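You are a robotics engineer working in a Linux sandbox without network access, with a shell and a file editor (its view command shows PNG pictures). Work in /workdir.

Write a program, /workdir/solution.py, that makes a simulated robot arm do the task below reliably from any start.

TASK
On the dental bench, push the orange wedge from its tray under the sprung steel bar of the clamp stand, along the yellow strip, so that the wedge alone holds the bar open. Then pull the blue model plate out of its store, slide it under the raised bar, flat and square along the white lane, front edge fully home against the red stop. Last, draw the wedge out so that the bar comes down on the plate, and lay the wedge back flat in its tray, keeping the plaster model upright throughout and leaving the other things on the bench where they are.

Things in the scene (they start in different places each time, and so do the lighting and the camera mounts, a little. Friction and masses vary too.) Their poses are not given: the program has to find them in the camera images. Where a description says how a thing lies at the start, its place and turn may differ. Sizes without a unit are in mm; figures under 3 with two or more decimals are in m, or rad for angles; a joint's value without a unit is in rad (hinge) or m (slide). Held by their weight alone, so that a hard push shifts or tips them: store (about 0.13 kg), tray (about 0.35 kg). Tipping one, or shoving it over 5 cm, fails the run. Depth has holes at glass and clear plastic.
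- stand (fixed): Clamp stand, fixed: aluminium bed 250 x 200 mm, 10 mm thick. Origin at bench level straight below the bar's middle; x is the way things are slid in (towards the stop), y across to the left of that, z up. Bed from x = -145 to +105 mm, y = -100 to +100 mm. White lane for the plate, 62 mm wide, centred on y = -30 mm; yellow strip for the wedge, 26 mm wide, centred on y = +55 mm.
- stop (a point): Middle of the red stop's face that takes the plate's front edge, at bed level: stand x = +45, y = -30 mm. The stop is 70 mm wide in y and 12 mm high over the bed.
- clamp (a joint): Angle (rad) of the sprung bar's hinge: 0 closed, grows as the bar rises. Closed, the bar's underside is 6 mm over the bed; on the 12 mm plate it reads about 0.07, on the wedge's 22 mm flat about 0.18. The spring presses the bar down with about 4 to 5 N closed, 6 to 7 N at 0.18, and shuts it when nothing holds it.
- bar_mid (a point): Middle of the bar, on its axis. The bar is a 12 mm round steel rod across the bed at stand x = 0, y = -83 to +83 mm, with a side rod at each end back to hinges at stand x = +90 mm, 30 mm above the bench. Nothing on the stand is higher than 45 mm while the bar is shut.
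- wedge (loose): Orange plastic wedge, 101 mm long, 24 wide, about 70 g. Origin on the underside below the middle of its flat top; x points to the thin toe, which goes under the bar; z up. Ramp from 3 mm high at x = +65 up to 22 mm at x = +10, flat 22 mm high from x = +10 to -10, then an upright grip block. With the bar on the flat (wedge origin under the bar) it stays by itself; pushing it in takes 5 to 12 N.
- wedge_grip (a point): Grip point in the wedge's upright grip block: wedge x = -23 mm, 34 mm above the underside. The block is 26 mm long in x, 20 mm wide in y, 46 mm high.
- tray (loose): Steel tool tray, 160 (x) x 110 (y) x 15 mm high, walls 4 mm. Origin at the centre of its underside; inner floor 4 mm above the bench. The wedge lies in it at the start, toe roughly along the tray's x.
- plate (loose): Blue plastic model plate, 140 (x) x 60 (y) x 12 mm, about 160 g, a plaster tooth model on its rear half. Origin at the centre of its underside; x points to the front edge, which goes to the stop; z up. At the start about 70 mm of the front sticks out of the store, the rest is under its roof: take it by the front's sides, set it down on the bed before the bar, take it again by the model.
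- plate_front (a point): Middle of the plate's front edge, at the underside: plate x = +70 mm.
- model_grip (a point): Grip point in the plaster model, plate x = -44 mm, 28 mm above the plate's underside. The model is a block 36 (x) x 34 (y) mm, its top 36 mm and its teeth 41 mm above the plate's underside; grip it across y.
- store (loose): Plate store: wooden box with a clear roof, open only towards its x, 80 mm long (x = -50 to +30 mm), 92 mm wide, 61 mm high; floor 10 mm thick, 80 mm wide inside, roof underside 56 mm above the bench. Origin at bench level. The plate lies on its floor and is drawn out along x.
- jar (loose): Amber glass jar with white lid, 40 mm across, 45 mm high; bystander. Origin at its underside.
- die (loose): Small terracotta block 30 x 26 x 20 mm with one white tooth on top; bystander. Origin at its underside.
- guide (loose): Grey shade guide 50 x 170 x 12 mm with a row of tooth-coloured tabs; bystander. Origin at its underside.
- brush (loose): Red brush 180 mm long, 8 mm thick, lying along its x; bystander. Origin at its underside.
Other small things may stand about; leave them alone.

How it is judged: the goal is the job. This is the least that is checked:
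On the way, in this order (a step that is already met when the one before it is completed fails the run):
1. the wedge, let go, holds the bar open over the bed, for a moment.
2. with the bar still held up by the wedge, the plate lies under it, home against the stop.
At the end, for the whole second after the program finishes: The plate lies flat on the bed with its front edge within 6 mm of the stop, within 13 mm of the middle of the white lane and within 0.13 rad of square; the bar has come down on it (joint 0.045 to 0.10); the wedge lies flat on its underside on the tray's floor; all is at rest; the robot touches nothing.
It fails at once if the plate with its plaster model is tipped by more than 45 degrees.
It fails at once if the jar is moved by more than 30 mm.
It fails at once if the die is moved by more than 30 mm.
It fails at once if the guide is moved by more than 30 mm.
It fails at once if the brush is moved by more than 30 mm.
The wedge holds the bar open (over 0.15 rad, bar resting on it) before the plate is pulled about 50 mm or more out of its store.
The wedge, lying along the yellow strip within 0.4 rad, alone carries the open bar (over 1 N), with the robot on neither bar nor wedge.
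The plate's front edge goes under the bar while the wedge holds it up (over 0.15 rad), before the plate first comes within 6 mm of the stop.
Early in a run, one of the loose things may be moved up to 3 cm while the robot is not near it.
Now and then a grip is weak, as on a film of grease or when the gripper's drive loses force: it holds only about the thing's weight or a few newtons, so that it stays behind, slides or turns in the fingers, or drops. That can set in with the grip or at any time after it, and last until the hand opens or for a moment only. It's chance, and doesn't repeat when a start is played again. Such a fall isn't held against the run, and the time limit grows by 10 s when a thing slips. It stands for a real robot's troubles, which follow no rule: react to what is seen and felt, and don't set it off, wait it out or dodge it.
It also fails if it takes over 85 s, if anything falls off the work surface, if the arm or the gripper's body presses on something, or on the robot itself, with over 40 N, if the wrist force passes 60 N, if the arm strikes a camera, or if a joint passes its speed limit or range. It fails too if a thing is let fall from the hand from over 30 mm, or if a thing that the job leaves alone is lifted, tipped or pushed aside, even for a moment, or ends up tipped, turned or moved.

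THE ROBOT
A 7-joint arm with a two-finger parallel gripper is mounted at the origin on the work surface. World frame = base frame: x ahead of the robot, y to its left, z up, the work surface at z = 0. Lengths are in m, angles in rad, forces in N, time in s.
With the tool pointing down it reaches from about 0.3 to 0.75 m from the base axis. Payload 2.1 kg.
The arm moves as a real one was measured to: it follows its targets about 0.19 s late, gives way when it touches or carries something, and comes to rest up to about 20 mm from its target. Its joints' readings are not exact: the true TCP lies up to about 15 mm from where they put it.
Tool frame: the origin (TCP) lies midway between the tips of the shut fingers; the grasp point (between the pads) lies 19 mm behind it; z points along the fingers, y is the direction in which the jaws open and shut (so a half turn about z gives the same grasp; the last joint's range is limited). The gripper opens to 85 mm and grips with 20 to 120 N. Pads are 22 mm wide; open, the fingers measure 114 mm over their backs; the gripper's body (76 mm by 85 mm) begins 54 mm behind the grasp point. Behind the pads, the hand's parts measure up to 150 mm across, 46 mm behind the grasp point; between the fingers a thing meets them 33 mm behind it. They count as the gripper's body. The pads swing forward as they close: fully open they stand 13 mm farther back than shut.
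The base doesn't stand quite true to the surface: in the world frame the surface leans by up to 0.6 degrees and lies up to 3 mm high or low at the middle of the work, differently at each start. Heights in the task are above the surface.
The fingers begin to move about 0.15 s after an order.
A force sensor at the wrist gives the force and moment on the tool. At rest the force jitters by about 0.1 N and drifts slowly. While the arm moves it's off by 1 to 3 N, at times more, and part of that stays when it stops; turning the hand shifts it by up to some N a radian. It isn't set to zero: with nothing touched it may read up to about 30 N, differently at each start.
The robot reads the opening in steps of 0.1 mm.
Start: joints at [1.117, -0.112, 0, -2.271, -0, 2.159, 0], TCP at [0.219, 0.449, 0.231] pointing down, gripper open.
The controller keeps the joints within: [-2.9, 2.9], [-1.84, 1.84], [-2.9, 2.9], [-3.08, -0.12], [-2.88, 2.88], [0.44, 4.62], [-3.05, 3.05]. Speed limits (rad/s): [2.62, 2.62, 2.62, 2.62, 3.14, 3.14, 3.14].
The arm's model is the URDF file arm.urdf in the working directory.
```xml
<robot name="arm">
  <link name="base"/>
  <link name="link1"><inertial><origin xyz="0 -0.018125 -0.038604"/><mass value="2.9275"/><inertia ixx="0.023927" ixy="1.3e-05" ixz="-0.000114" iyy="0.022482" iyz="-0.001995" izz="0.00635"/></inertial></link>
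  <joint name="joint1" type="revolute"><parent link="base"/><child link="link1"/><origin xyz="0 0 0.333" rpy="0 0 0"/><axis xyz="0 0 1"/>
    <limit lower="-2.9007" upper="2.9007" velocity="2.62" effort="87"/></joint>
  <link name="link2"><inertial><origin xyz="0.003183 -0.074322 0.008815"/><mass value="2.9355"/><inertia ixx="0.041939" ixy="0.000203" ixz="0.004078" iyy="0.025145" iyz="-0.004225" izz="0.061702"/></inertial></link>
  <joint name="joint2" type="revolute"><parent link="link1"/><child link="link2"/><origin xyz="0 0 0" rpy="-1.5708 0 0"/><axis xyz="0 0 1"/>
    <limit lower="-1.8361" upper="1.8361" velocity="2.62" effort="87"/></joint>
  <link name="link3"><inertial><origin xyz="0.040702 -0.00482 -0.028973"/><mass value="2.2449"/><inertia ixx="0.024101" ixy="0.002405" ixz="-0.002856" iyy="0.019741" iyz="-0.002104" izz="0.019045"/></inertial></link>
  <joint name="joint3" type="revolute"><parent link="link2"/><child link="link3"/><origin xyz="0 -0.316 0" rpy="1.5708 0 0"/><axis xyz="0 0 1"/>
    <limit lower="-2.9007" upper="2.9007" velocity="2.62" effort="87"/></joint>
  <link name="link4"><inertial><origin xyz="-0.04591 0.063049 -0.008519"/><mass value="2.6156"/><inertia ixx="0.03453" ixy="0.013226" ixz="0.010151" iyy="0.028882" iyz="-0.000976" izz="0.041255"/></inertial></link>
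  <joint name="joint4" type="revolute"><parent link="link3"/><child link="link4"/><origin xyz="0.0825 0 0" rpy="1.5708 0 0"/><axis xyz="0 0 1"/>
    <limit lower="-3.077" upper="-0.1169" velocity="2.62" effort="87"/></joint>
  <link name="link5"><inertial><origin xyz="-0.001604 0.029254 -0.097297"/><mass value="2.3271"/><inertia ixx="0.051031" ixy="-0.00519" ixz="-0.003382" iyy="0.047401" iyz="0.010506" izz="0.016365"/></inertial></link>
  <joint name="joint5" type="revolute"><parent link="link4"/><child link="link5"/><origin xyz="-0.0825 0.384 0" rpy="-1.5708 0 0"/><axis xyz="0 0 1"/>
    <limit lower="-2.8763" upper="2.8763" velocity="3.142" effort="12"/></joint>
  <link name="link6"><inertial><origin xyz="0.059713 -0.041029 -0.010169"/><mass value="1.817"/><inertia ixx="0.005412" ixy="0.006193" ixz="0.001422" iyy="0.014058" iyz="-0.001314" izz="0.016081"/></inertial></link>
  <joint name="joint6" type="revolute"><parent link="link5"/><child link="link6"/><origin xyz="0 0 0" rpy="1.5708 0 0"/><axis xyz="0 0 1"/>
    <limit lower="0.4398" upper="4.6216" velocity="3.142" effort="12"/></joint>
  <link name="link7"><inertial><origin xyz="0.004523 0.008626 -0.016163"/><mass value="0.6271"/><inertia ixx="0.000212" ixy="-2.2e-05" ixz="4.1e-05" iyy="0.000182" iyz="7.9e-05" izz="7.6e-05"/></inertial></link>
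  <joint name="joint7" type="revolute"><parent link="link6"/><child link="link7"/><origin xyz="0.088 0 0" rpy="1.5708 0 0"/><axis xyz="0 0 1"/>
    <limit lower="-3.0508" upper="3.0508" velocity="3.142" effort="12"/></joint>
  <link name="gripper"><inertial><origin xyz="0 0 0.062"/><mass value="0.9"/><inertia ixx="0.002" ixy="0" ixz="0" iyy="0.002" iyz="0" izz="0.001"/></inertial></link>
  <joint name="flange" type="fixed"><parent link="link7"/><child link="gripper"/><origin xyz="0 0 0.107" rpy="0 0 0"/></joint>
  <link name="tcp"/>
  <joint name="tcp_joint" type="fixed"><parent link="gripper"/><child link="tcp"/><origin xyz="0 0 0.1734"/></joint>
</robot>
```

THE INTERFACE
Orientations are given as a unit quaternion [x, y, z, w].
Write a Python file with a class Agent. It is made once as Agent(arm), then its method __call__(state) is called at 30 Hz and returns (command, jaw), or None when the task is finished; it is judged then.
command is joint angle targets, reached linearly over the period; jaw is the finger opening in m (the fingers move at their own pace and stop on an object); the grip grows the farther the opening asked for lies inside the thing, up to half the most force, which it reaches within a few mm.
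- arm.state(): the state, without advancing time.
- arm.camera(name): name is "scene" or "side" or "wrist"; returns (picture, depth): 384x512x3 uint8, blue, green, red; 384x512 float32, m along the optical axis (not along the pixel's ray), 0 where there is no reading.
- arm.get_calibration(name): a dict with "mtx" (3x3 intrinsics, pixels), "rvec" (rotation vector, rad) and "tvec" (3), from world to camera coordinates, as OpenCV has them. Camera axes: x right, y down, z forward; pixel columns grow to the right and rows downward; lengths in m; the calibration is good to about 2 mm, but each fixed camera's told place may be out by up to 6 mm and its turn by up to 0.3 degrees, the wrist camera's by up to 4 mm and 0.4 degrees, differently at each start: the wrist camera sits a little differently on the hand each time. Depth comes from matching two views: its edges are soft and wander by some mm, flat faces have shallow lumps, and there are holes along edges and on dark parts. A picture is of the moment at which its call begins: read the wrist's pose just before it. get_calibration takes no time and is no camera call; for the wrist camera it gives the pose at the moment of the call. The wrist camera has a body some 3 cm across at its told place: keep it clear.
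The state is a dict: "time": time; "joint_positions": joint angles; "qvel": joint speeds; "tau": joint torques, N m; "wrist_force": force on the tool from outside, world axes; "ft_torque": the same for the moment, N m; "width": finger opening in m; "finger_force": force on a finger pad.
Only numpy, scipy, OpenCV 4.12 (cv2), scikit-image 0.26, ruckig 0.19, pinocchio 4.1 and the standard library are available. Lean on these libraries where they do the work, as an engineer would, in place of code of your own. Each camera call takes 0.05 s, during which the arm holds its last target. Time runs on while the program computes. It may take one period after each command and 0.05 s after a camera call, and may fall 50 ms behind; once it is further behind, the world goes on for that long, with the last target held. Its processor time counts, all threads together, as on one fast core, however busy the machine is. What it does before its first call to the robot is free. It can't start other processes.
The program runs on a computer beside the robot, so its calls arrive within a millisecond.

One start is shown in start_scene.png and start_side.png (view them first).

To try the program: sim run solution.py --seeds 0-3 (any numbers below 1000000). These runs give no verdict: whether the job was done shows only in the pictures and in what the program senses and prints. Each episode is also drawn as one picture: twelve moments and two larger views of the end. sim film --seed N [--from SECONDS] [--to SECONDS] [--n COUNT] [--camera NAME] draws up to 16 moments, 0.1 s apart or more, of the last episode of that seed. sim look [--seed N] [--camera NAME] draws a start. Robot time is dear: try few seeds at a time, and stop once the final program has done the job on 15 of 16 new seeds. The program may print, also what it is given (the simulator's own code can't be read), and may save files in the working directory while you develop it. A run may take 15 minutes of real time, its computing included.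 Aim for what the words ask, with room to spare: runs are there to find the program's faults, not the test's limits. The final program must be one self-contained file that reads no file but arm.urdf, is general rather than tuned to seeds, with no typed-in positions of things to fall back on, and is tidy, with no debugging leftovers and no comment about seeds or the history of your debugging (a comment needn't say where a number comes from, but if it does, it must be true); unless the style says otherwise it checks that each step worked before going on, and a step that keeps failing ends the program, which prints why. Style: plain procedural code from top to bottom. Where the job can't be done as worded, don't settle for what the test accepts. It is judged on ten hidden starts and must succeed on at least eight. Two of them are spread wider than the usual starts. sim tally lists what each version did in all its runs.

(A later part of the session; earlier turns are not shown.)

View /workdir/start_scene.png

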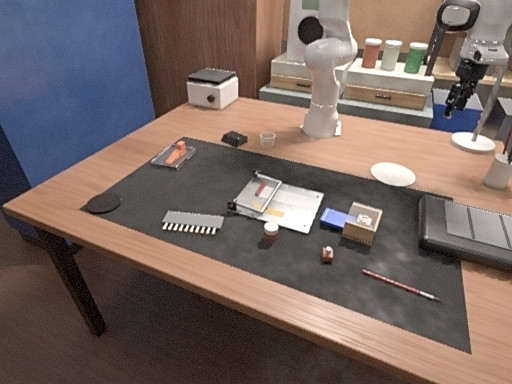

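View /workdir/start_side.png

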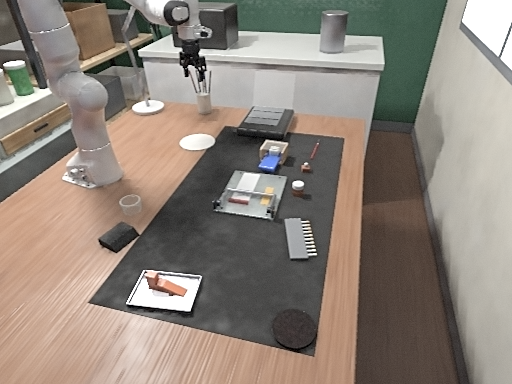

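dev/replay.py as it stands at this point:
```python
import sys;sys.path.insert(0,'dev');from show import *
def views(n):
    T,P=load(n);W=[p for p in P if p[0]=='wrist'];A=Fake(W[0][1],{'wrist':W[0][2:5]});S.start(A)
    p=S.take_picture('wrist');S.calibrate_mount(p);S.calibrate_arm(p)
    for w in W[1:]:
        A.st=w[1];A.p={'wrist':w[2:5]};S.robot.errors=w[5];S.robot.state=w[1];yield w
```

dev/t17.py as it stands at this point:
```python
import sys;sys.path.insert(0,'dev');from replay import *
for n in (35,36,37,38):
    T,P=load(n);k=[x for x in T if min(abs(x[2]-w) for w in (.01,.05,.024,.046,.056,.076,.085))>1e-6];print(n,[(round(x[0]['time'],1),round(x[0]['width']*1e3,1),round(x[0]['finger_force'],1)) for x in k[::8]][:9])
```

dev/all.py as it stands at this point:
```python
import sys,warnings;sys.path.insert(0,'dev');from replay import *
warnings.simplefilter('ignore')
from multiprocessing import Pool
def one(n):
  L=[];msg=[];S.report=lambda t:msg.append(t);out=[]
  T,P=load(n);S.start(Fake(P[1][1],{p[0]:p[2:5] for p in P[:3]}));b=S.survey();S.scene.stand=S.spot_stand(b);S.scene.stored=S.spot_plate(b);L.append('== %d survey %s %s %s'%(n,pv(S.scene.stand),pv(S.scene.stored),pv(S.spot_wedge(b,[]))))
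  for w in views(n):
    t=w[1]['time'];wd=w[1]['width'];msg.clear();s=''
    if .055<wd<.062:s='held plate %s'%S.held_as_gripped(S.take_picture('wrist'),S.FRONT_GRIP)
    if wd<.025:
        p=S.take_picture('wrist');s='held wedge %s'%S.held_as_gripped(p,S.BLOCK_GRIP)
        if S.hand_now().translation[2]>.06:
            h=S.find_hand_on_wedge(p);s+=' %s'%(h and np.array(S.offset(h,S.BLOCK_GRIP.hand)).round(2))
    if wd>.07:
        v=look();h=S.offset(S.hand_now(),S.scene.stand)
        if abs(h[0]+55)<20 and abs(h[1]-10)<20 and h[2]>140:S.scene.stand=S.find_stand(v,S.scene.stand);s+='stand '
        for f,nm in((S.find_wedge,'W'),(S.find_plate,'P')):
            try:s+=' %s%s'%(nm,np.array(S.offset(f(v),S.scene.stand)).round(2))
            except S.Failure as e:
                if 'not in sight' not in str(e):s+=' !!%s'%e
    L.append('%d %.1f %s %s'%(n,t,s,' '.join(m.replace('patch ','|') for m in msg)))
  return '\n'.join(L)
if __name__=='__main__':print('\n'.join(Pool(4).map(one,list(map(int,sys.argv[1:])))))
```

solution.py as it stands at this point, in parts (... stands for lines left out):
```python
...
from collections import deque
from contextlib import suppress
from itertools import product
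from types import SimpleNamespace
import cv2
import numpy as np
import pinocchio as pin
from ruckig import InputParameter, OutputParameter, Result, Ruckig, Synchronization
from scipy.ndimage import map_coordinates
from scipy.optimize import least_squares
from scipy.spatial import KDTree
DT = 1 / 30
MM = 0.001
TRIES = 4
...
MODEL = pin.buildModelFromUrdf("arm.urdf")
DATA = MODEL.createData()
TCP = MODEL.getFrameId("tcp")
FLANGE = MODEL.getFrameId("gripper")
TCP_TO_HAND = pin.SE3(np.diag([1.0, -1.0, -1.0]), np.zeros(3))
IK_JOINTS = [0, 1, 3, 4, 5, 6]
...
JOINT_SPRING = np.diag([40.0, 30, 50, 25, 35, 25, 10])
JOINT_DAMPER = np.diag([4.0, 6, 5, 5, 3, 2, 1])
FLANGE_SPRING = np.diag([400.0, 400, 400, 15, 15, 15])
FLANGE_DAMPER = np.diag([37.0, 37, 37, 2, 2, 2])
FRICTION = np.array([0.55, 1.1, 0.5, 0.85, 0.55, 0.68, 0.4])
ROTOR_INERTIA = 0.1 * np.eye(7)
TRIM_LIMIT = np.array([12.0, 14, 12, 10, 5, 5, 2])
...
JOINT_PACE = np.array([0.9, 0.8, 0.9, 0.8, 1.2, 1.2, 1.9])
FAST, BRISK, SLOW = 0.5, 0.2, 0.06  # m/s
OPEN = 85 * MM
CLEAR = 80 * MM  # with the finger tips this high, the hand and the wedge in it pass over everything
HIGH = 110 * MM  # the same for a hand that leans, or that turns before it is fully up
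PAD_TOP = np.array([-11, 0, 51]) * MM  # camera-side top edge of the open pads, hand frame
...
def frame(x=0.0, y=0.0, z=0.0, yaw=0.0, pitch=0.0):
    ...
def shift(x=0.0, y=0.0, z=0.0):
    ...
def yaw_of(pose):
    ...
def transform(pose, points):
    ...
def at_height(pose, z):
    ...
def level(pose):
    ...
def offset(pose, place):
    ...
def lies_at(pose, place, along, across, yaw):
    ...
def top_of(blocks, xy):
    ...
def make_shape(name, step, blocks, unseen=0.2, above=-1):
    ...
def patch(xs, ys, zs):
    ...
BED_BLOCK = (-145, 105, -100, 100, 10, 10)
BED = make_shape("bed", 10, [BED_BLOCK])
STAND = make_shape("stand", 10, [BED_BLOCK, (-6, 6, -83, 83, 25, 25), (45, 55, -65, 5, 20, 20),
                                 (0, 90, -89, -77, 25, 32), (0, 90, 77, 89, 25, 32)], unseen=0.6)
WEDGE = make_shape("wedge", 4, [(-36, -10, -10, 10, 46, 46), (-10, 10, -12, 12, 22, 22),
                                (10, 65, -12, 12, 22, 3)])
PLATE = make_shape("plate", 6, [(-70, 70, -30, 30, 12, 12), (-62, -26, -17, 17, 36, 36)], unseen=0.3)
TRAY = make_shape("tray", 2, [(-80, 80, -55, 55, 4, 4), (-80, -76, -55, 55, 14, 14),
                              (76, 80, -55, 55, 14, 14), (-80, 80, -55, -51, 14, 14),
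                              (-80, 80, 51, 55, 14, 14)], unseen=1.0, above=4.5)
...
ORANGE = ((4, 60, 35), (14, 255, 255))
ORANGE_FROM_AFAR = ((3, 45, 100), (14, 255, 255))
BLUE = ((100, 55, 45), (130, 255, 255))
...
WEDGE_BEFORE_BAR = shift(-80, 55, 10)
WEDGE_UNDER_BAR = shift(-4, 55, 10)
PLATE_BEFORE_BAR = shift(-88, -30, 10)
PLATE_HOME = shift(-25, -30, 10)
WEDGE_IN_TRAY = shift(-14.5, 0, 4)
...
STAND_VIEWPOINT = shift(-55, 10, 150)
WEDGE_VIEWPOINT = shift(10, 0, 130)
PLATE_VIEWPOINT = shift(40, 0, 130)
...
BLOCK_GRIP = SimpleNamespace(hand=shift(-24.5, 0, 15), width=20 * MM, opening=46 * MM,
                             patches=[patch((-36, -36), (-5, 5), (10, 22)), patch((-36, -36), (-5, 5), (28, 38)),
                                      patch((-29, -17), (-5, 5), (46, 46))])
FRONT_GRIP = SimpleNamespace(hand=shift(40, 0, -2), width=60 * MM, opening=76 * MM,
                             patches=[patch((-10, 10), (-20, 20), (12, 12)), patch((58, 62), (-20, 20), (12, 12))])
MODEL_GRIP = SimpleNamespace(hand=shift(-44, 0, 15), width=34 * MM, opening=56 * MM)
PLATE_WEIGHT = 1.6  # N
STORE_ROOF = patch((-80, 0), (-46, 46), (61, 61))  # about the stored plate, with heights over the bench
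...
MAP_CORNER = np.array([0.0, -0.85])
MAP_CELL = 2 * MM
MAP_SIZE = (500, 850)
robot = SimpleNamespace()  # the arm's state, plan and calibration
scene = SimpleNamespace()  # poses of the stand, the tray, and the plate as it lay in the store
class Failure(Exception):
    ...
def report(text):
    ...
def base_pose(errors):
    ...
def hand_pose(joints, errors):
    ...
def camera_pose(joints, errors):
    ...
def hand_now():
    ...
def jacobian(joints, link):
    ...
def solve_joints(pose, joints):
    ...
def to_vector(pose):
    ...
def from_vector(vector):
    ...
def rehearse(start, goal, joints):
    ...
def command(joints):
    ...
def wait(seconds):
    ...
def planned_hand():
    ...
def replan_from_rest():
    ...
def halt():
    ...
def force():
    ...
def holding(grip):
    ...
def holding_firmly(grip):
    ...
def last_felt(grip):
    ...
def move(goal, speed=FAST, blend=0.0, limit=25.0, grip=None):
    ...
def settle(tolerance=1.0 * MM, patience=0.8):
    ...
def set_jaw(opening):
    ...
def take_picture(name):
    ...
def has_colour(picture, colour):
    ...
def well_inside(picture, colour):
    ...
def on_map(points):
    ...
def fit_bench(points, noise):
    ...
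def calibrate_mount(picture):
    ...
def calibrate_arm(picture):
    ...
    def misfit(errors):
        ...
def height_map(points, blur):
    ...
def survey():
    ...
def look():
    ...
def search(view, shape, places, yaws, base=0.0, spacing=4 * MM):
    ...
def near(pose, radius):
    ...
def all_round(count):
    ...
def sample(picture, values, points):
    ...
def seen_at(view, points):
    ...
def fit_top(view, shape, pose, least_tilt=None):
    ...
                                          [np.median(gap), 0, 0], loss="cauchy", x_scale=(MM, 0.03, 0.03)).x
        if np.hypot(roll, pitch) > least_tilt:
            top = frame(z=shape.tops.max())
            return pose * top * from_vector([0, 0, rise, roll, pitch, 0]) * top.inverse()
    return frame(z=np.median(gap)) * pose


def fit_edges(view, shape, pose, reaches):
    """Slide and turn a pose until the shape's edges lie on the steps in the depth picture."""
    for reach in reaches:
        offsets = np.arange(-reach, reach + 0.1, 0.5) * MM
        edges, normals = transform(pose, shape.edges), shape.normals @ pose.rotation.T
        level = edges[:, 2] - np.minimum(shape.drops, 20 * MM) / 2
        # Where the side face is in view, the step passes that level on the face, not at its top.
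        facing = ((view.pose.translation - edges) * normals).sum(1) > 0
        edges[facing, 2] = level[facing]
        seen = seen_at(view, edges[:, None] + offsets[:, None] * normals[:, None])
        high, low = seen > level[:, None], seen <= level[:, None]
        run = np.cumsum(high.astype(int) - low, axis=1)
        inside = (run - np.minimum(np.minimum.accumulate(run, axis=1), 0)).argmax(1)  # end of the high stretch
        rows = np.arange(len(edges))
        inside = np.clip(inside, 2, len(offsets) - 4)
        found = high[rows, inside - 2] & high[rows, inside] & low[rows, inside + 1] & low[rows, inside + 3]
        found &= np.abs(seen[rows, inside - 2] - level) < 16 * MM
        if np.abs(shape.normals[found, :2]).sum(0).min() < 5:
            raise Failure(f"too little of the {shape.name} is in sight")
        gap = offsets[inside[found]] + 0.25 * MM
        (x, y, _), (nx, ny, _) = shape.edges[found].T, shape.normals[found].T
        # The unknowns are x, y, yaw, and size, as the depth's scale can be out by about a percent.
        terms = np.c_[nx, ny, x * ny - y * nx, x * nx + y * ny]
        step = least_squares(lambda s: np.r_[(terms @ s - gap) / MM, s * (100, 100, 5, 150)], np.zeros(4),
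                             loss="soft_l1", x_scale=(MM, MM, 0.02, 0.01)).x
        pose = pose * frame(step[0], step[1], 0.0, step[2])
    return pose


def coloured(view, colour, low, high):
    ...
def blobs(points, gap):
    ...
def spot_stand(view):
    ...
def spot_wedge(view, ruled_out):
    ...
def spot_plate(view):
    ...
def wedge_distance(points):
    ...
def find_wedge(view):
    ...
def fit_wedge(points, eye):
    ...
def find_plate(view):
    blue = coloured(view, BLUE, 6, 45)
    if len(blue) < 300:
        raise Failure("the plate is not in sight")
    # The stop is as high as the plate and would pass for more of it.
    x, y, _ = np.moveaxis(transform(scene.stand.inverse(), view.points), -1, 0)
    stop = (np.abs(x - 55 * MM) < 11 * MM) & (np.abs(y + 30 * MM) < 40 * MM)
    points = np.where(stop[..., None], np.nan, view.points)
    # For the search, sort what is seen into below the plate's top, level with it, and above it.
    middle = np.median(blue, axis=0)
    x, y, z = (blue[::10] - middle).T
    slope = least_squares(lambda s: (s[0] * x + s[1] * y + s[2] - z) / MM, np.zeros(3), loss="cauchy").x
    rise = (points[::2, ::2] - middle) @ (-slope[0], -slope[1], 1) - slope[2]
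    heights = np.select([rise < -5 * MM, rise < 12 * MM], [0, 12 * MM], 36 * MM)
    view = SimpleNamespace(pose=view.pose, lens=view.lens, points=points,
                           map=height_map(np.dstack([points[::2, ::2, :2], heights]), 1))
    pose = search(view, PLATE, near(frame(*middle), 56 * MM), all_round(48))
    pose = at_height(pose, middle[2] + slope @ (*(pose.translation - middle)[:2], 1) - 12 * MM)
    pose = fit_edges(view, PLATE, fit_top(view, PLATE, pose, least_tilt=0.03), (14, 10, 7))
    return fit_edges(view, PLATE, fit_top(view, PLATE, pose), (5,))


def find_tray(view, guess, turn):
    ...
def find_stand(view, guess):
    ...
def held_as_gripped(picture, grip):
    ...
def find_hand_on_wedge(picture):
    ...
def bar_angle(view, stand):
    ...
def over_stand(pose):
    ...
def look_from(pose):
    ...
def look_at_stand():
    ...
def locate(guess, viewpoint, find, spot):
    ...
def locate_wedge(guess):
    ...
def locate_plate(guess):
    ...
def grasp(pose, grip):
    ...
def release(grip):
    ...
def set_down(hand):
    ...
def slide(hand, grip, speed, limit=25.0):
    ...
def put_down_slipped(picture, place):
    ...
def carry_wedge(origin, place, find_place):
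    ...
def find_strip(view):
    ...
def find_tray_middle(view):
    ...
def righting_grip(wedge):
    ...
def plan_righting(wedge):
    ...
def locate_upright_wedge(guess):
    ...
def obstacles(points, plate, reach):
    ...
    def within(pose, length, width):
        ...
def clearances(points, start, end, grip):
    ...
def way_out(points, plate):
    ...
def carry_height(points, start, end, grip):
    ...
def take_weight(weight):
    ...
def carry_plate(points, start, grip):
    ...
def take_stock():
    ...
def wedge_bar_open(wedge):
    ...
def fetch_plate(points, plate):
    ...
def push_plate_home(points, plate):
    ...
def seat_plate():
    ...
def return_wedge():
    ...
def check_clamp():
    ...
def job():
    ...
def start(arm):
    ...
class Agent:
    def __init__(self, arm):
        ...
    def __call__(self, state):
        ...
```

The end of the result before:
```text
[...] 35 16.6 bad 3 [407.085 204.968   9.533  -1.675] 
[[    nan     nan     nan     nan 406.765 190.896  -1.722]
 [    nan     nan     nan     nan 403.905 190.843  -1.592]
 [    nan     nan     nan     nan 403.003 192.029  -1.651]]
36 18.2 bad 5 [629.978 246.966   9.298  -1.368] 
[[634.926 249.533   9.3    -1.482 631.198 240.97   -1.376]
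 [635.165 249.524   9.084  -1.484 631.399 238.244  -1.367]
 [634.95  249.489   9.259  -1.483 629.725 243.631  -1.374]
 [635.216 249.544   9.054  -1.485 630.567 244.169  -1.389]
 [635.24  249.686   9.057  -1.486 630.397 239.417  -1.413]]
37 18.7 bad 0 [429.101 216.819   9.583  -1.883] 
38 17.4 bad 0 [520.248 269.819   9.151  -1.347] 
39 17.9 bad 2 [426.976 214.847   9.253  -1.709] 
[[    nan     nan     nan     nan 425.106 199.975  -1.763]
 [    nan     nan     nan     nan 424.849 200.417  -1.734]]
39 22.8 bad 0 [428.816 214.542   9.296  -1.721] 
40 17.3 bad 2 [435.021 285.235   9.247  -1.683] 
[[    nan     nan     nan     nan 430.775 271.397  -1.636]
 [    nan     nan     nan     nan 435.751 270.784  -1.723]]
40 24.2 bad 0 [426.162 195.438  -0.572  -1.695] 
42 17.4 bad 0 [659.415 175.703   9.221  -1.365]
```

```bash
cd /workdir && sed -i 's/least_tilt=0.03), (14, 10, 7))/least_tilt=0.03), (22, 12, 7))/' solution.py && cat > dev/t17.py <<'E'
import sys,warnings;sys.path.insert(0,'dev');from replay import *
warnings.simplefilter('ignore')
n=36;T,P=load(n);S.start(Fake(P[1][1],{p[0]:p[2:5] for p in P[:3]}));b=S.survey();S.scene.stand=S.spot_stand(b);g=S.scene.stored=S.spot_plate(b)
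for w in views(n):
  if w[1]['width']<.07:continue
  v=look()
  if abs(w[1]['time']-18.2)<.1:break
real=S.fit_edges;rt=S.fit_top
def spy(v,s,p,rs):
  for r in rs:p=real(v,s,p,(r,));print('  edge',r,pv(p))
  return p
def spt(v,s,p,least_tilt=None):
  p=rt(v,s,p,least_tilt);print('  top',pv(p),S.pin.rpy.matrixToRpy(p.rotation));return p
S.fit_edges=spy;S.fit_top=spt;rng=np.random.default_rng(0);p0=v.points.copy()
z=cv2.applyColorMap((np.nan_to_num(v.points[...,2],nan=-1)*3500+20).clip(0,255).astype('u1'),cv2.COLORMAP_JET);z=cv2.resize(z,None,fx=2,fy=2,interpolation=0);im=cv2.resize(w[3],None,fx=2,fy=2)
for k in range(4):
  d=S.frame(*rng.uniform(-.004,.004,2),0)*S.frame(*g.translation)*S.frame(yaw=rng.uniform(-.07,.07))*S.frame(*g.translation).inverse()
  u=S.SimpleNamespace(**vars(v));u.points=S.transform(d,p0);u.pose=d*v.pose;r=d.inverse()*S.find_plate(u);print(pv(r))
  for i in(z,im):draw(i,v.pose,v.lens,S.PLATE,r,(0,255,0) if S.yaw_of(r)>-1.42 else (0,0,255),2)
cv2.imwrite('m.png',np.hstack([im,z]))
E
OMP_NUM_THREADS=1 python3 dev/t17.py; OMP_NUM_THREADS=1 python3 dev/t16.py 3 4 5 6 16 17 18 19 20 21 22 23 25 26 27 28 35 36 37 38 39 40 42 | grep -v "bad 0"
```

View /workdir/m.png

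```text
  top [632.    240.      9.237  -1.44 ] [ 0.    0.   -1.44]
  edge 22 [635.659 248.422   9.237  -1.548]
  edge 12 [636.38  248.539   9.237  -1.551]
  edge 7 [636.28  248.451   9.237  -1.549]
  top [636.28  248.451   9.091  -1.549] [ 0.     0.    -1.549]
  edge 5 [636.425 248.289   9.091  -1.548]
[635.082 249.526   9.091  -1.483]
  top [628.    240.      9.293  -1.309] [ 0.     0.    -1.309]
  edge 22 [629.847 251.661   9.293  -1.428]
  edge 12 [631.031 251.446   9.293  -1.427]
  edge 7 [631.027 251.652   9.293  -1.429]
  top [631.027 251.652   9.091  -1.429] [ 0.     0.    -1.429]
  edge 5 [631.104 251.386   9.091  -1.426]
[635.155 249.431   9.091  -1.484]
  top [628.    248.      9.269  -1.309] [ 0.     0.    -1.309]
  edge 22 [635.437 252.414   9.269  -1.477]
  edge 12 [635.805 251.336   9.269  -1.481]
  edge 7 [635.941 251.114   9.269  -1.482]
  top [635.941 251.114   9.297  -1.482] [ 0.     0.    -1.482]
  edge 5 [635.84  251.218   9.297  -1.476]
[635.007 249.441   9.297  -1.482]
  top [632.    248.      9.329  -1.44 ] [ 0.    0.   -1.44]
  edge 22 [638.432 253.09    9.329  -1.551]
  edge 12 [638.746 252.905   9.329  -1.556]
  edge 7 [638.641 252.602   9.329  -1.554]
  top [638.641 252.602   9.298  -1.554] [ 0.     0.    -1.554]
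  edge 5 [638.641 252.688   9.298  -1.551]
[634.893 249.494   9.298  -1.482]
42 17.4 bad 1 [666.198 179.492   9.326  -1.523] 
[[659.419 175.81    9.249  -1.366 657.109 172.222  -1.341]]
```

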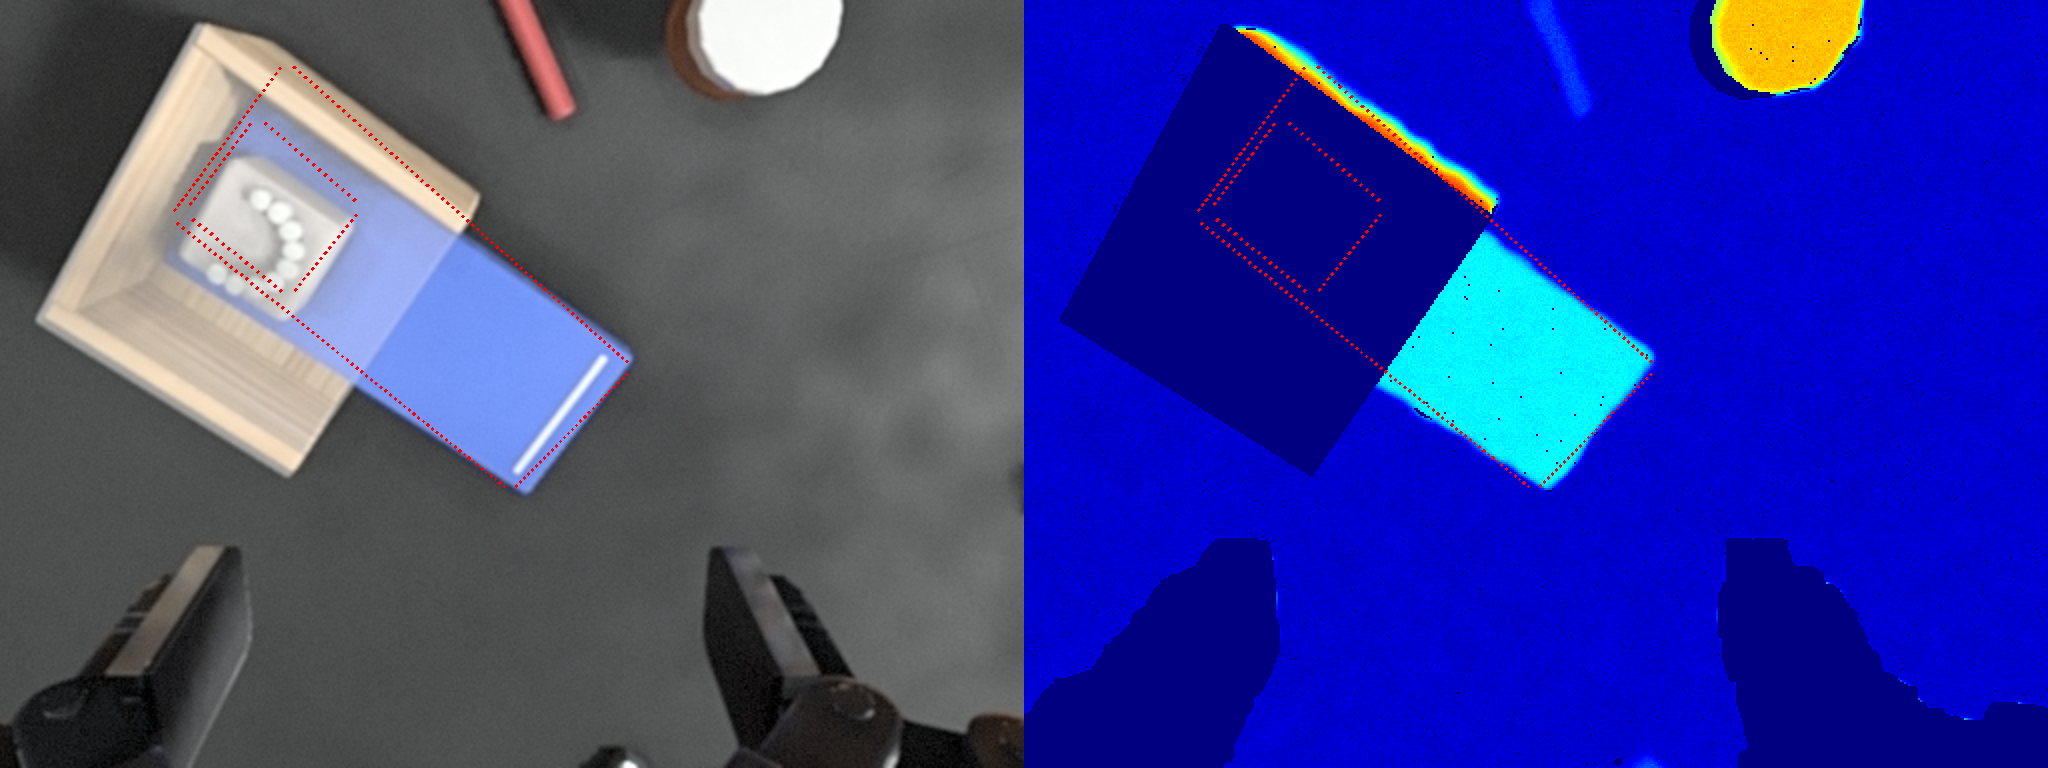

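```bash
cd /workdir && python3 - <<'E'
exec(open('dev/ed.py').read())
rep("def fit_edges(view, shape, pose, reaches):\n    \"\"\"Slide and turn a pose until the shape's edges lie on the steps in the depth picture.\"\"\"",
"""def fit_edges(view, shape, pose, reaches, ledge=1):
    \"\"\"Slide and turn a pose until the shape's edges lie on the steps in the depth picture.

    Each pass looks for steps within its reach (mm) that have a top at least `ledge` mm wide.
    \"\"\"""")
rep("found &= np.abs(seen[rows, inside - 2] - level) < 16 * MM","found &= np.abs(seen[rows, np.maximum(inside - 2 * ledge, 0)] - level) < 16 * MM")
rep("(22, 12, 7))","(22, 12, 7), ledge=5)")
rep("fit_top(view, PLATE, pose), (5,))","fit_top(view, PLATE, pose), (6,), ledge=5)")
save()
E
OMP_NUM_THREADS=1 python3 dev/t16.py 3 4 5 6 12 16 17 18 19 20 21 22 23 25 26 27 28 35 36 37 38 39 40 42; OMP_NUM_THREADS=1 python3 dev/all.py 16 17 18 19 20 21 22 23 24 25 26 27 28 32 34 35 36 37 38 39 40 41 42 > all2.txt; grep -E "False|!!" all2.txt; grep -vE "held|survey" all2.txt | cut -c1-120 | awk '{printf "%s\n",$0}' | head -220
```

```text
3 16.3 bad 0 [553.244 268.891   9.318  -1.591] 
4 16.6 bad 0 [652.955 180.997   9.118  -1.989] 
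5 16.5 bad 0 [569.099 278.399   9.233  -2.104] 
6 16.4 bad 0 [514.819 292.036   9.494  -1.148] 
12 29.9 bad 0 [620.278 267.001   9.357  -1.794] 
16 16.4 bad 0 [502.29  242.098   9.35   -1.648] 
16 17.1 bad 0 [501.795 242.341   9.395  -1.642] 
17 18.1 bad 0 [425.557 249.082   9.34   -2.115] 
18 16.4 bad 0 [527.413 300.876   9.445  -1.497] 
19 16.9 bad 0 [431.105 206.386   9.441  -1.857] 
20 17.1 bad 0 [620.583 266.111   9.529  -1.801] 
21 17.1 bad 0 [582.877 209.538   9.501  -1.621] 
22 16.3 bad 0 [538.283 257.753   9.086  -1.287] 
23 16.1 bad 0 [520.692 198.668   9.379  -1.21 ] 
25 18.5 bad 0 [523.68  248.553   9.35   -1.86 ] 
26 18.2 bad 0 [627.348 296.187   9.431  -1.24 ] 
27 17.2 bad 0 [566.622 153.684   9.352  -1.159] 
28 19.2 bad 0 [579.984 191.879   9.437  -1.86 ] 
35 16.6 bad 0 [407.132 204.965   9.533  -1.676] 
36 18.2 bad 0 [629.932 246.944   9.399  -1.366] 
37 18.7 bad 0 [429.107 216.835   9.594  -1.883] 
38 17.4 bad 0 [520.253 269.831   9.164  -1.347] 
39 17.9 bad 0 [426.976 214.861   9.311  -1.708] 
39 22.8 bad 0 [428.824 214.55    9.306  -1.721] 
40 17.3 bad 0 [435.003 285.248   9.233  -1.682] 
40 24.2 bad 0 [426.167 195.451  -0.571  -1.694] 
42 17.4 bad 0 [659.422 175.719   9.24   -1.365] 
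17 38.3 held wedge False the grip has given way
17 44.1 held wedge False the grip has given way
25 46.9  W[ 225.61 -133.96    3.58    1.72    0.  ] !!too little of the plate is in sight 
26 45.7  W[224.18 -42.13   3.66   1.66   0.  ] !!too little of the plate is in sight 
27 36.1 held wedge False the grip has slipped
32 20.2 stand  W[-88.14 -14.88  21.89  -0.53   1.6 ] !!too little of the plate is in sight 
35 9.9 held wedge False [-0.82  0.   -0.42  0.    0.  ] the grip has given way
35 35.7 held wedge False the grip has given way
38 22.3 held plate False the grip has given way
39 50.2  W[ 127.74 -233.67    3.9     1.11    0.  ] !!too little of the plate is in sight 
41 10.7 held wedge False None the grip has given way
42 42.9 held wedge False None the grip has given way
42 51.6  W[228.43 -32.77   3.69   2.04   0.  ] !!too little of the plate is in sight 
42 59.7  W[208.39 -33.19   3.59   1.67   0.  ] !!too little of the plate is in sight 
16 3.0 stand  
16 5.0  W[266.79  18.87   3.48   1.61   0.  ] 
16 15.0 stand  W[ 0.37 54.06 10.06 -0.01  0.  ] 
16 16.4  P[-242.39  -90.99    9.83    0.09    0.  ] 
16 17.1  P[-242.52  -91.5     9.91    0.1     0.  ] 
16 25.6 stand  W[ 0.16 53.88  9.94 -0.02  0.  ] P[-86.87 -29.1    9.81  -0.01   0.  ] 
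16 33.6 stand  W[-0.05 53.89  9.88 -0.01  0.  ] P[-24.23 -29.47   9.8    0.     0.  ] 
16 43.6  W[285.26  20.22   3.28   1.73   0.  ] 
16 45.7 stand  P[-24.73 -29.63  10.03   0.     0.  ] 
17 3.1 stand  
17 5.4  W[117.54 237.98   3.31   1.99   0.  ] 
17 16.4 stand  W[-1.68 53.17 10.16 -0.01  0.  ] 
17 18.1  P[-419.16  -79.31    9.69   -0.3     0.  ] 
17 27.8 stand  W[-1.99 53.25  9.52 -0.03  0.  ] P[-87.55 -29.26   9.91  -0.01   0.  ] 
17 34.2 stand  W[-1.76 53.41  9.88 -0.01  0.  ] P[-24.83 -29.26   9.95   0.     0.  ] 
17 40.1 stand  W[-1.98 52.69  9.9  -0.01  0.  ] P[-24.67 -29.46   9.92  -0.     0.  ] 
17 45.9 stand  W[-1.08 52.35  9.73 -0.01  0.  ] P[-24.52 -29.36   9.78  -0.     0.  ] 
17 56.0  W[124.88 230.46   3.22   1.99   0.  ] 
17 58.3 stand  P[-24.32 -29.17  10.08  -0.     0.  ] 
18 3.1 stand  
18 5.0  W[ 431.2  -253.74    3.84    1.64    0.  ] 
18 15.0 stand  W[-0.38 53.76  9.66 -0.    0.  ] 
18 16.4  P[-260.7  -175.46    9.98    0.2     0.  ] 
18 25.4 stand  W[-0.96 53.96  9.73 -0.    0.  ] P[-87.81 -29.32   9.69   0.01   0.  ] 
18 32.7 stand  W[ 0.23 53.92  9.59 -0.01  0.  ] P[-24.3  -29.82   9.91  -0.     0.  ] 
18 43.4  W[ 417.64 -259.44    3.63    1.65    0.  ] 
18 45.4 stand  P[-24.79 -29.72  10.13  -0.     0.  ] 
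19 2.8 stand  
19 4.8  W[266.86 -72.8    3.99   1.41   0.  ] 
19 15.3 stand  W[ 0.12 53.97  9.87  0.01  0.  ] 
19 16.9  P[-290.66 -118.58    9.99   -0.46    0.  ] 
19 25.9 stand  W[ 0.54 53.84  9.55  0.01  0.  ] P[-87.26 -30.29   9.75  -0.     0.  ] 
19 33.7 stand  W[ 0.42 54.09  9.68  0.    0.  ] P[-25.2  -30.23   9.81   0.     0.  ] 
19 43.6  W[266.08 -70.05   3.65   1.39   0.  ] 
19 45.4 stand  P[-24.9  -30.35   9.93   0.     0.  ] 
20 3.0 stand  P[-238.05   32.32    9.95    0.      0.  ] 
20 5.5  W[533.82  49.09   3.98   2.17   0.  ] 
20 15.8 stand  W[-0.48 54.13  9.64 -0.01  0.  ] 
20 17.1  P[-239.27   30.27   10.13    0.01    0.  ] 
20 25.8 stand  W[-0.43 54.3   9.66 -0.01  0.  ] P[-87.54 -30.69   9.72  -0.01   0.  ] 
20 33.1 stand  W[-1.07 53.95  9.93 -0.01  0.  ] P[-24.28 -30.08   9.84   0.     0.  ] 
20 43.3  W[528.34  44.46   4.02   2.05   0.  ] 
20 45.5 stand  P[-24.32 -30.36   9.96  -0.01   0.  ] 
21 3.0 stand  
21 5.2  W[ 264.24 -179.25    4.03    1.86    0.  ] 
21 15.7 stand  W[ 0.09 54.39 10.17  0.01  0.  ] 
21 17.1  P[-248.25   11.09   10.13    0.03    0.  ] 
21 25.7 stand  W[ 0.08 54.53  9.63 -0.    0.  ] P[-88.33 -30.33   9.67   0.     0.  ] 
21 32.7 stand  W[ 0.25 54.59 10.12 -0.    0.  ] P[-25.42 -27.4    9.93   0.02   0.  ] 
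21 42.8  W[ 255.02 -189.97    4.21    1.92    0.  ] 
21 45.1 stand  P[-25.76 -27.78  10.1    0.01   0.  ] 
22 2.9 stand  
22 4.6  W[ 319.22 -156.07    3.61    1.26    0.  ] 
22 14.9 stand  W[-1.33 53.94  9.65 -0.01  0.  ] 
22 16.3  P[-349.24  -11.8     9.77    0.37    0.  ] 
22 25.4 stand  W[-2.26 53.64  9.63 -0.01  0.  ] P[-87.69 -29.92   9.58  -0.01   0.  ] 
22 32.7 stand  W[-1.34 53.46  9.64 -0.    0.  ] P[-24.52 -28.52   9.78   0.     0.  ] 
22 42.5  W[ 324.54 -162.74    3.52    1.37    0.  ] 
22 44.3 stand  P[-24.39 -28.66   9.83  -0.01   0.  ] 
23 3.1 stand  
23 4.8  W[285.11  11.69   3.62  -1.15   0.  ] 
23 14.7 stand  W[-0.56 54.74  9.86 -0.02  0.  ] 
23 16.1  P[-275.59  -67.52    9.96    0.54    0.  ] 
23 25.1 stand  W[-0.62 54.73  9.63 -0.01  0.  ] P[-86.64 -29.12   9.68   0.01   0.  ] 
23 32.4 stand  W[-0.86 54.84  9.67 -0.01  0.  ] P[-25.35 -28.81  10.01   0.     0.  ] 
23 42.8  W[312.03   1.01   3.59   2.01   0.  ] 
23 45.2 stand  P[-25.15 -28.79   9.96   0.     0.  ] 
24 3.6 stand  
24 6.5  W[ 430.67 -253.56    3.9     1.64    0.  ] 
24 7.4  W[ 430.93 -253.07    3.75    1.64    0.  ] 
24 13.6  
24 21.1  
25 3.8 stand  
25 6.1  W[ 218.98 -129.08    3.77    1.78    0.  ] 
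25 16.7 stand  W[-0.79 54.35  9.87 -0.03  0.  ] 
25 18.5  P[-335.17 -166.31    9.96   -0.09    0.  ] 
25 27.8 stand  W[-0.62 54.08  9.54 -0.02  0.  ] P[-85.46 -29.76   9.61  -0.01   0.  ] 
25 36.0 stand  W[-0.25 54.07  9.12 -0.02  0.  ] P[-24.67 -29.23   9.63   0.     0.  ] 
25 46.9  W[ 225.61 -133.96    3.58    1.72    0.  ] !!too little of the plate is in sight 
25 49.0 stand  P[-24.8  -29.34   9.99  -0.     0.  ] 
26 3.2 stand  
26 5.3  W[236.26 -38.59   4.08   1.81   0.  ] 
26 16.3 stand  W[-1.57 55.18 10.09 -0.01  0.  ] 
26 18.2  P[-407.01   95.81    9.96    0.26    0.  ] 
26 28.2 stand  W[-1.79 54.96 10.16 -0.    0.  ] P[-88.25 -29.19   9.68   0.01   0.  ] 
26 35.6 stand  W[-1.5  55.37  9.95 -0.    0.  ] P[-24.96 -29.96   9.88  -0.01   0.  ] 
26 45.7  W[224.18 -42.13   3.66   1.66   0.  ] !!too little of the plate is in sight 
26 47.9 stand  P[-24.51 -29.8   10.09   0.     0.  ] 
27 3.1 stand  
27 5.4  W[333.53 -89.68   3.9    1.62   0.  ] 
27 15.8 stand  W[-0.8  54.93  9.62  0.    0.  ] 
27 17.2  P[-264.65   91.07    9.92    0.41    0.  ] 
27 26.4 stand  W[-0.81 55.39  9.67 -0.02  0.  ] P[-86.3  -31.     9.66   0.01   0.  ] 
27 33.3 stand  W[-1.12 55.09  9.74 -0.01  0.  ] P[-24.44 -29.95   9.82  -0.     0.  ] 
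27 38.0 stand  W[ 1.13 54.88  9.72 -0.01  0.  ] P[-24.02 -30.1    9.95  -0.01   0.  ] 
27 48.2  W[ 317.09 -102.93    3.79    1.74    0.  ] 
27 50.5 stand  P[-24.27 -29.84   9.96  -0.     0.  ] 
28 4.3 stand  
28 6.5  W[261.73  -9.36   3.74   1.83   0.  ] 
28 17.7 stand  W[-2.47 54.99  9.98  0.    0.  ] 
28 19.2  P[-316.32 -121.49   10.11   -0.08    0.  ] 
28 28.2 stand  W[-2.94 55.39  9.63 -0.01  0.  ] P[-86.51 -29.18   9.67   0.01   0.  ] 
28 35.8 stand  W[-2.53 55.    9.64 -0.    0.  ] P[-24.81 -28.79   9.73  -0.01   0.  ] 
28 46.3  W[245.33  -6.51   4.01   1.91   0.  ] 
28 48.6 stand  P[-25.03 -28.85   9.98  -0.     0.  ] 
32 3.0 stand  P[-220.9    34.74    9.69    0.08    0.  ] 
32 5.3  W[299.97 -86.88   3.59   1.6    0.  ] 
32 19.2  W[-94.34 -17.09  21.78  -0.54   1.58] P[-226.76   31.92    9.61    0.08    0.  ] 
32 20.2 stand  W[-88.14 -14.88  21.89  -0.53   1.6 ] !!too little of the plate is in sight 
32 32.6  W[286.03 -58.84   3.36  -1.49   0.  ] 
34 3.0 stand  
34 5.1  W[311.   -97.84   3.77   1.45   0.  ] 
34 17.8  W[-88.14  -9.17  21.88   0.93   1.58] 
34 18.8 stand  W[-80.78 -12.75  22.13   0.94   1.59] 
34 29.9  W[309.38 -98.87   3.75   1.31   0.  ] 
35 3.0 stand  
35 5.0  W[281.82 -76.72   4.     1.12   0.  ] 
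35 15.0 stand  W[-5.76 53.35 10.15 -0.01  0.  ] 
35 16.6  P[-321.62  -87.16   10.1    -0.33    0.  ] 
35 25.6 stand  W[-5.04 53.52  9.8  -0.    0.  ] P[-87.61 -30.37   9.89   0.01   0.  ] 
35 33.0 stand  W[-5.87 53.81 10.13 -0.    0.  ] P[-24.86 -29.01   9.79   0.01   0.  ] 
35 37.5 stand  W[-5.05 53.65  9.7  -0.    0.  ] P[-25.08 -29.04   9.74   0.     0.  ] 
35 47.1  W[274.95 -74.33   3.49   1.06   0.  ] 
35 49.1 stand  P[-25.19 -28.94   9.98   0.01   0.  ] 
36 3.0 stand  
36 5.4  W[272.04 -20.78   3.46   1.98   0.  ] 
36 15.9 stand  W[-1.55 54.57  9.76 -0.    0.  ] 
36 18.2  P[-335.39  185.12    9.94    0.14    0.  ] 
36 28.4 stand  W[-1.92 54.22  9.5  -0.01  0.  ] P[-87.92 -30.62   9.66  -0.     0.  ] 
36 34.6 stand  W[-1.44 54.2   9.6  -0.01  0.  ] P[-24.78 -30.47   9.74  -0.     0.  ] 
36 44.9  W[291.8  -25.44   3.21   1.78   0.  ] 
36 47.2 stand  P[-24.96 -30.54  10.11  -0.01   0.  ] 
37 3.3 stand  
37 5.6  W[305.33  26.36   3.89   1.84   0.  ] 
37 16.8 stand  W[-1.7  54.62  9.79 -0.01  0.  ] 
37 18.7  P[-287.13 -207.25   10.21   -0.18    0.  ] 
37 27.8 stand  W[-2.03 54.23  9.88 -0.01  0.  ] P[-87.6  -29.2    9.87  -0.01   0.  ] 
37 35.7 stand  W[-2.39 54.54  9.97 -0.02  0.  ] P[-24.93 -29.5    9.89  -0.01   0.  ] 
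37 45.9  W[291.32  12.85   3.85   1.85   0.  ] 
37 48.3 stand  P[-24.83 -29.28   9.92  -0.01   0.  ] 
38 3.2 stand  
38 5.4  W[336.41   5.72   3.8    1.57   0.  ] 
38 16.0 stand  W[-2.28 55.19  9.7  -0.    0.  ] 
38 17.4  P[-275.78 -101.33    9.73    0.28    0.  ] 
38 26.2 stand  W[-2.71 55.05  9.44 -0.01  0.  ] P[-87.85 -28.92   9.72  -0.01   0.  ] 
38 31.3 stand  W[-2.72 55.21  9.51 -0.01  0.  ] P[-87.95 -27.74   9.72  -0.01   0.  ] 
38 39.0 stand  W[-2.6  54.92  9.33 -0.    0.  ] P[-24.4  -28.01   9.87  -0.     0.  ] 
38 49.0  W[338.3   12.94   3.47   1.5    0.  ] 
38 51.2 stand  P[-24.22 -27.49   9.88   0.01   0.  ] 
39 3.6 stand  
39 5.4  W[ 108.62 -226.35    3.79    1.12    0.  ] 
39 15.8 stand  W[ 0.35 55.22  9.92  0.    0.  ] 
39 17.9  P[-444.76  -79.56    9.98   -0.3     0.  ] 
39 22.8  P[-444.19  -77.84    9.89   -0.31    0.  ] 
39 32.7 stand  W[ 0.04 55.42  9.63  0.01  0.  ] P[-85.08 -31.26   9.57   0.     0.  ] 
39 39.9 stand  W[ 0.84 55.14  9.36  0.    0.  ] P[-24.89 -30.05   9.64  -0.     0.  ] 
39 40.4 stand  W[ 0.31 55.54  9.66  0.    0.  ] P[-24.69 -29.9    9.86  -0.01   0.  ] 
39 50.2  W[ 127.74 -233.67    3.9     1.11    0.  ] !!too little of the plate is in sight 
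39 52.1 stand  P[-24.66 -29.91   9.95  -0.01   0.  ] 
40 3.3 stand  
40 5.5  W[405.23 -31.     3.76   1.59   0.  ] 
40 15.8 stand  W[-1.59 54.73  9.87 -0.    0.  ] 
40 17.3  P[-300.63 -205.58    9.85    0.11    0.  ] 
40 22.4  
40 24.2  P[-211.22 -194.44    0.02    0.1     0.  ] 
40 25.1  P[-210.92 -194.31   -0.15    0.1     0.  ] 
40 35.3 stand  W[-1.65 54.59  9.99 -0.    0.  ] P[-24.68 -28.96   9.8   -0.01   0.  ] 
40 35.8 stand  W[-1.   54.95  9.4  -0.02  0.  ] P[-24.23 -28.69   9.76  -0.     0.  ] 
40 45.9  W[414.54 -22.53   3.84   1.68   0.  ] 
40 48.2 stand  P[-24.62 -28.74   9.89  -0.01   0.  ] 
41 3.3 stand  
41 5.2  W[ 225.71 -194.66    3.71    1.34    0.  ] 
41 12.5 stand  W[ 47.38 -47.57  21.47   0.46   0.3 ] 
41 15.6  
41 22.0  
41 28.0  
42 3.0 stand  
42 5.1  W[223.21 -16.63   3.3    1.59   0.  ] 
42 15.4 stand  W[-0.71 53.72 10.22 -0.    0.  ] 
42 17.4  P[-248.79  163.7     9.76    0.05    0.  ] 
42 27.4 stand  W[-0.91 53.91  9.65 -0.    0.  ] P[-87.06 -30.29   9.73  -0.01   0.  ] 
42 35.5 stand  W[-0.69 54.16  9.76 -0.    0.  ] P[-24.42 -30.06   9.98  -0.     0.  ] 
42 35.9 stand  W[-0.66 53.64  9.8  -0.01  0.  ] P[-24.8  -30.36   9.89  -0.     0.  ] 
42 46.9  
42 48.5  
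42 51.6  W[228.43 -32.77   3.69   2.04   0.  ] !!too little of the plate is in sight 
42 59.7  W[208.39 -33.19   3.59   1.67   0.  ] !!too little of the plate is in sight 
42 61.9 stand  P[-24.58 -30.26  10.02  -0.     0.  ]
```

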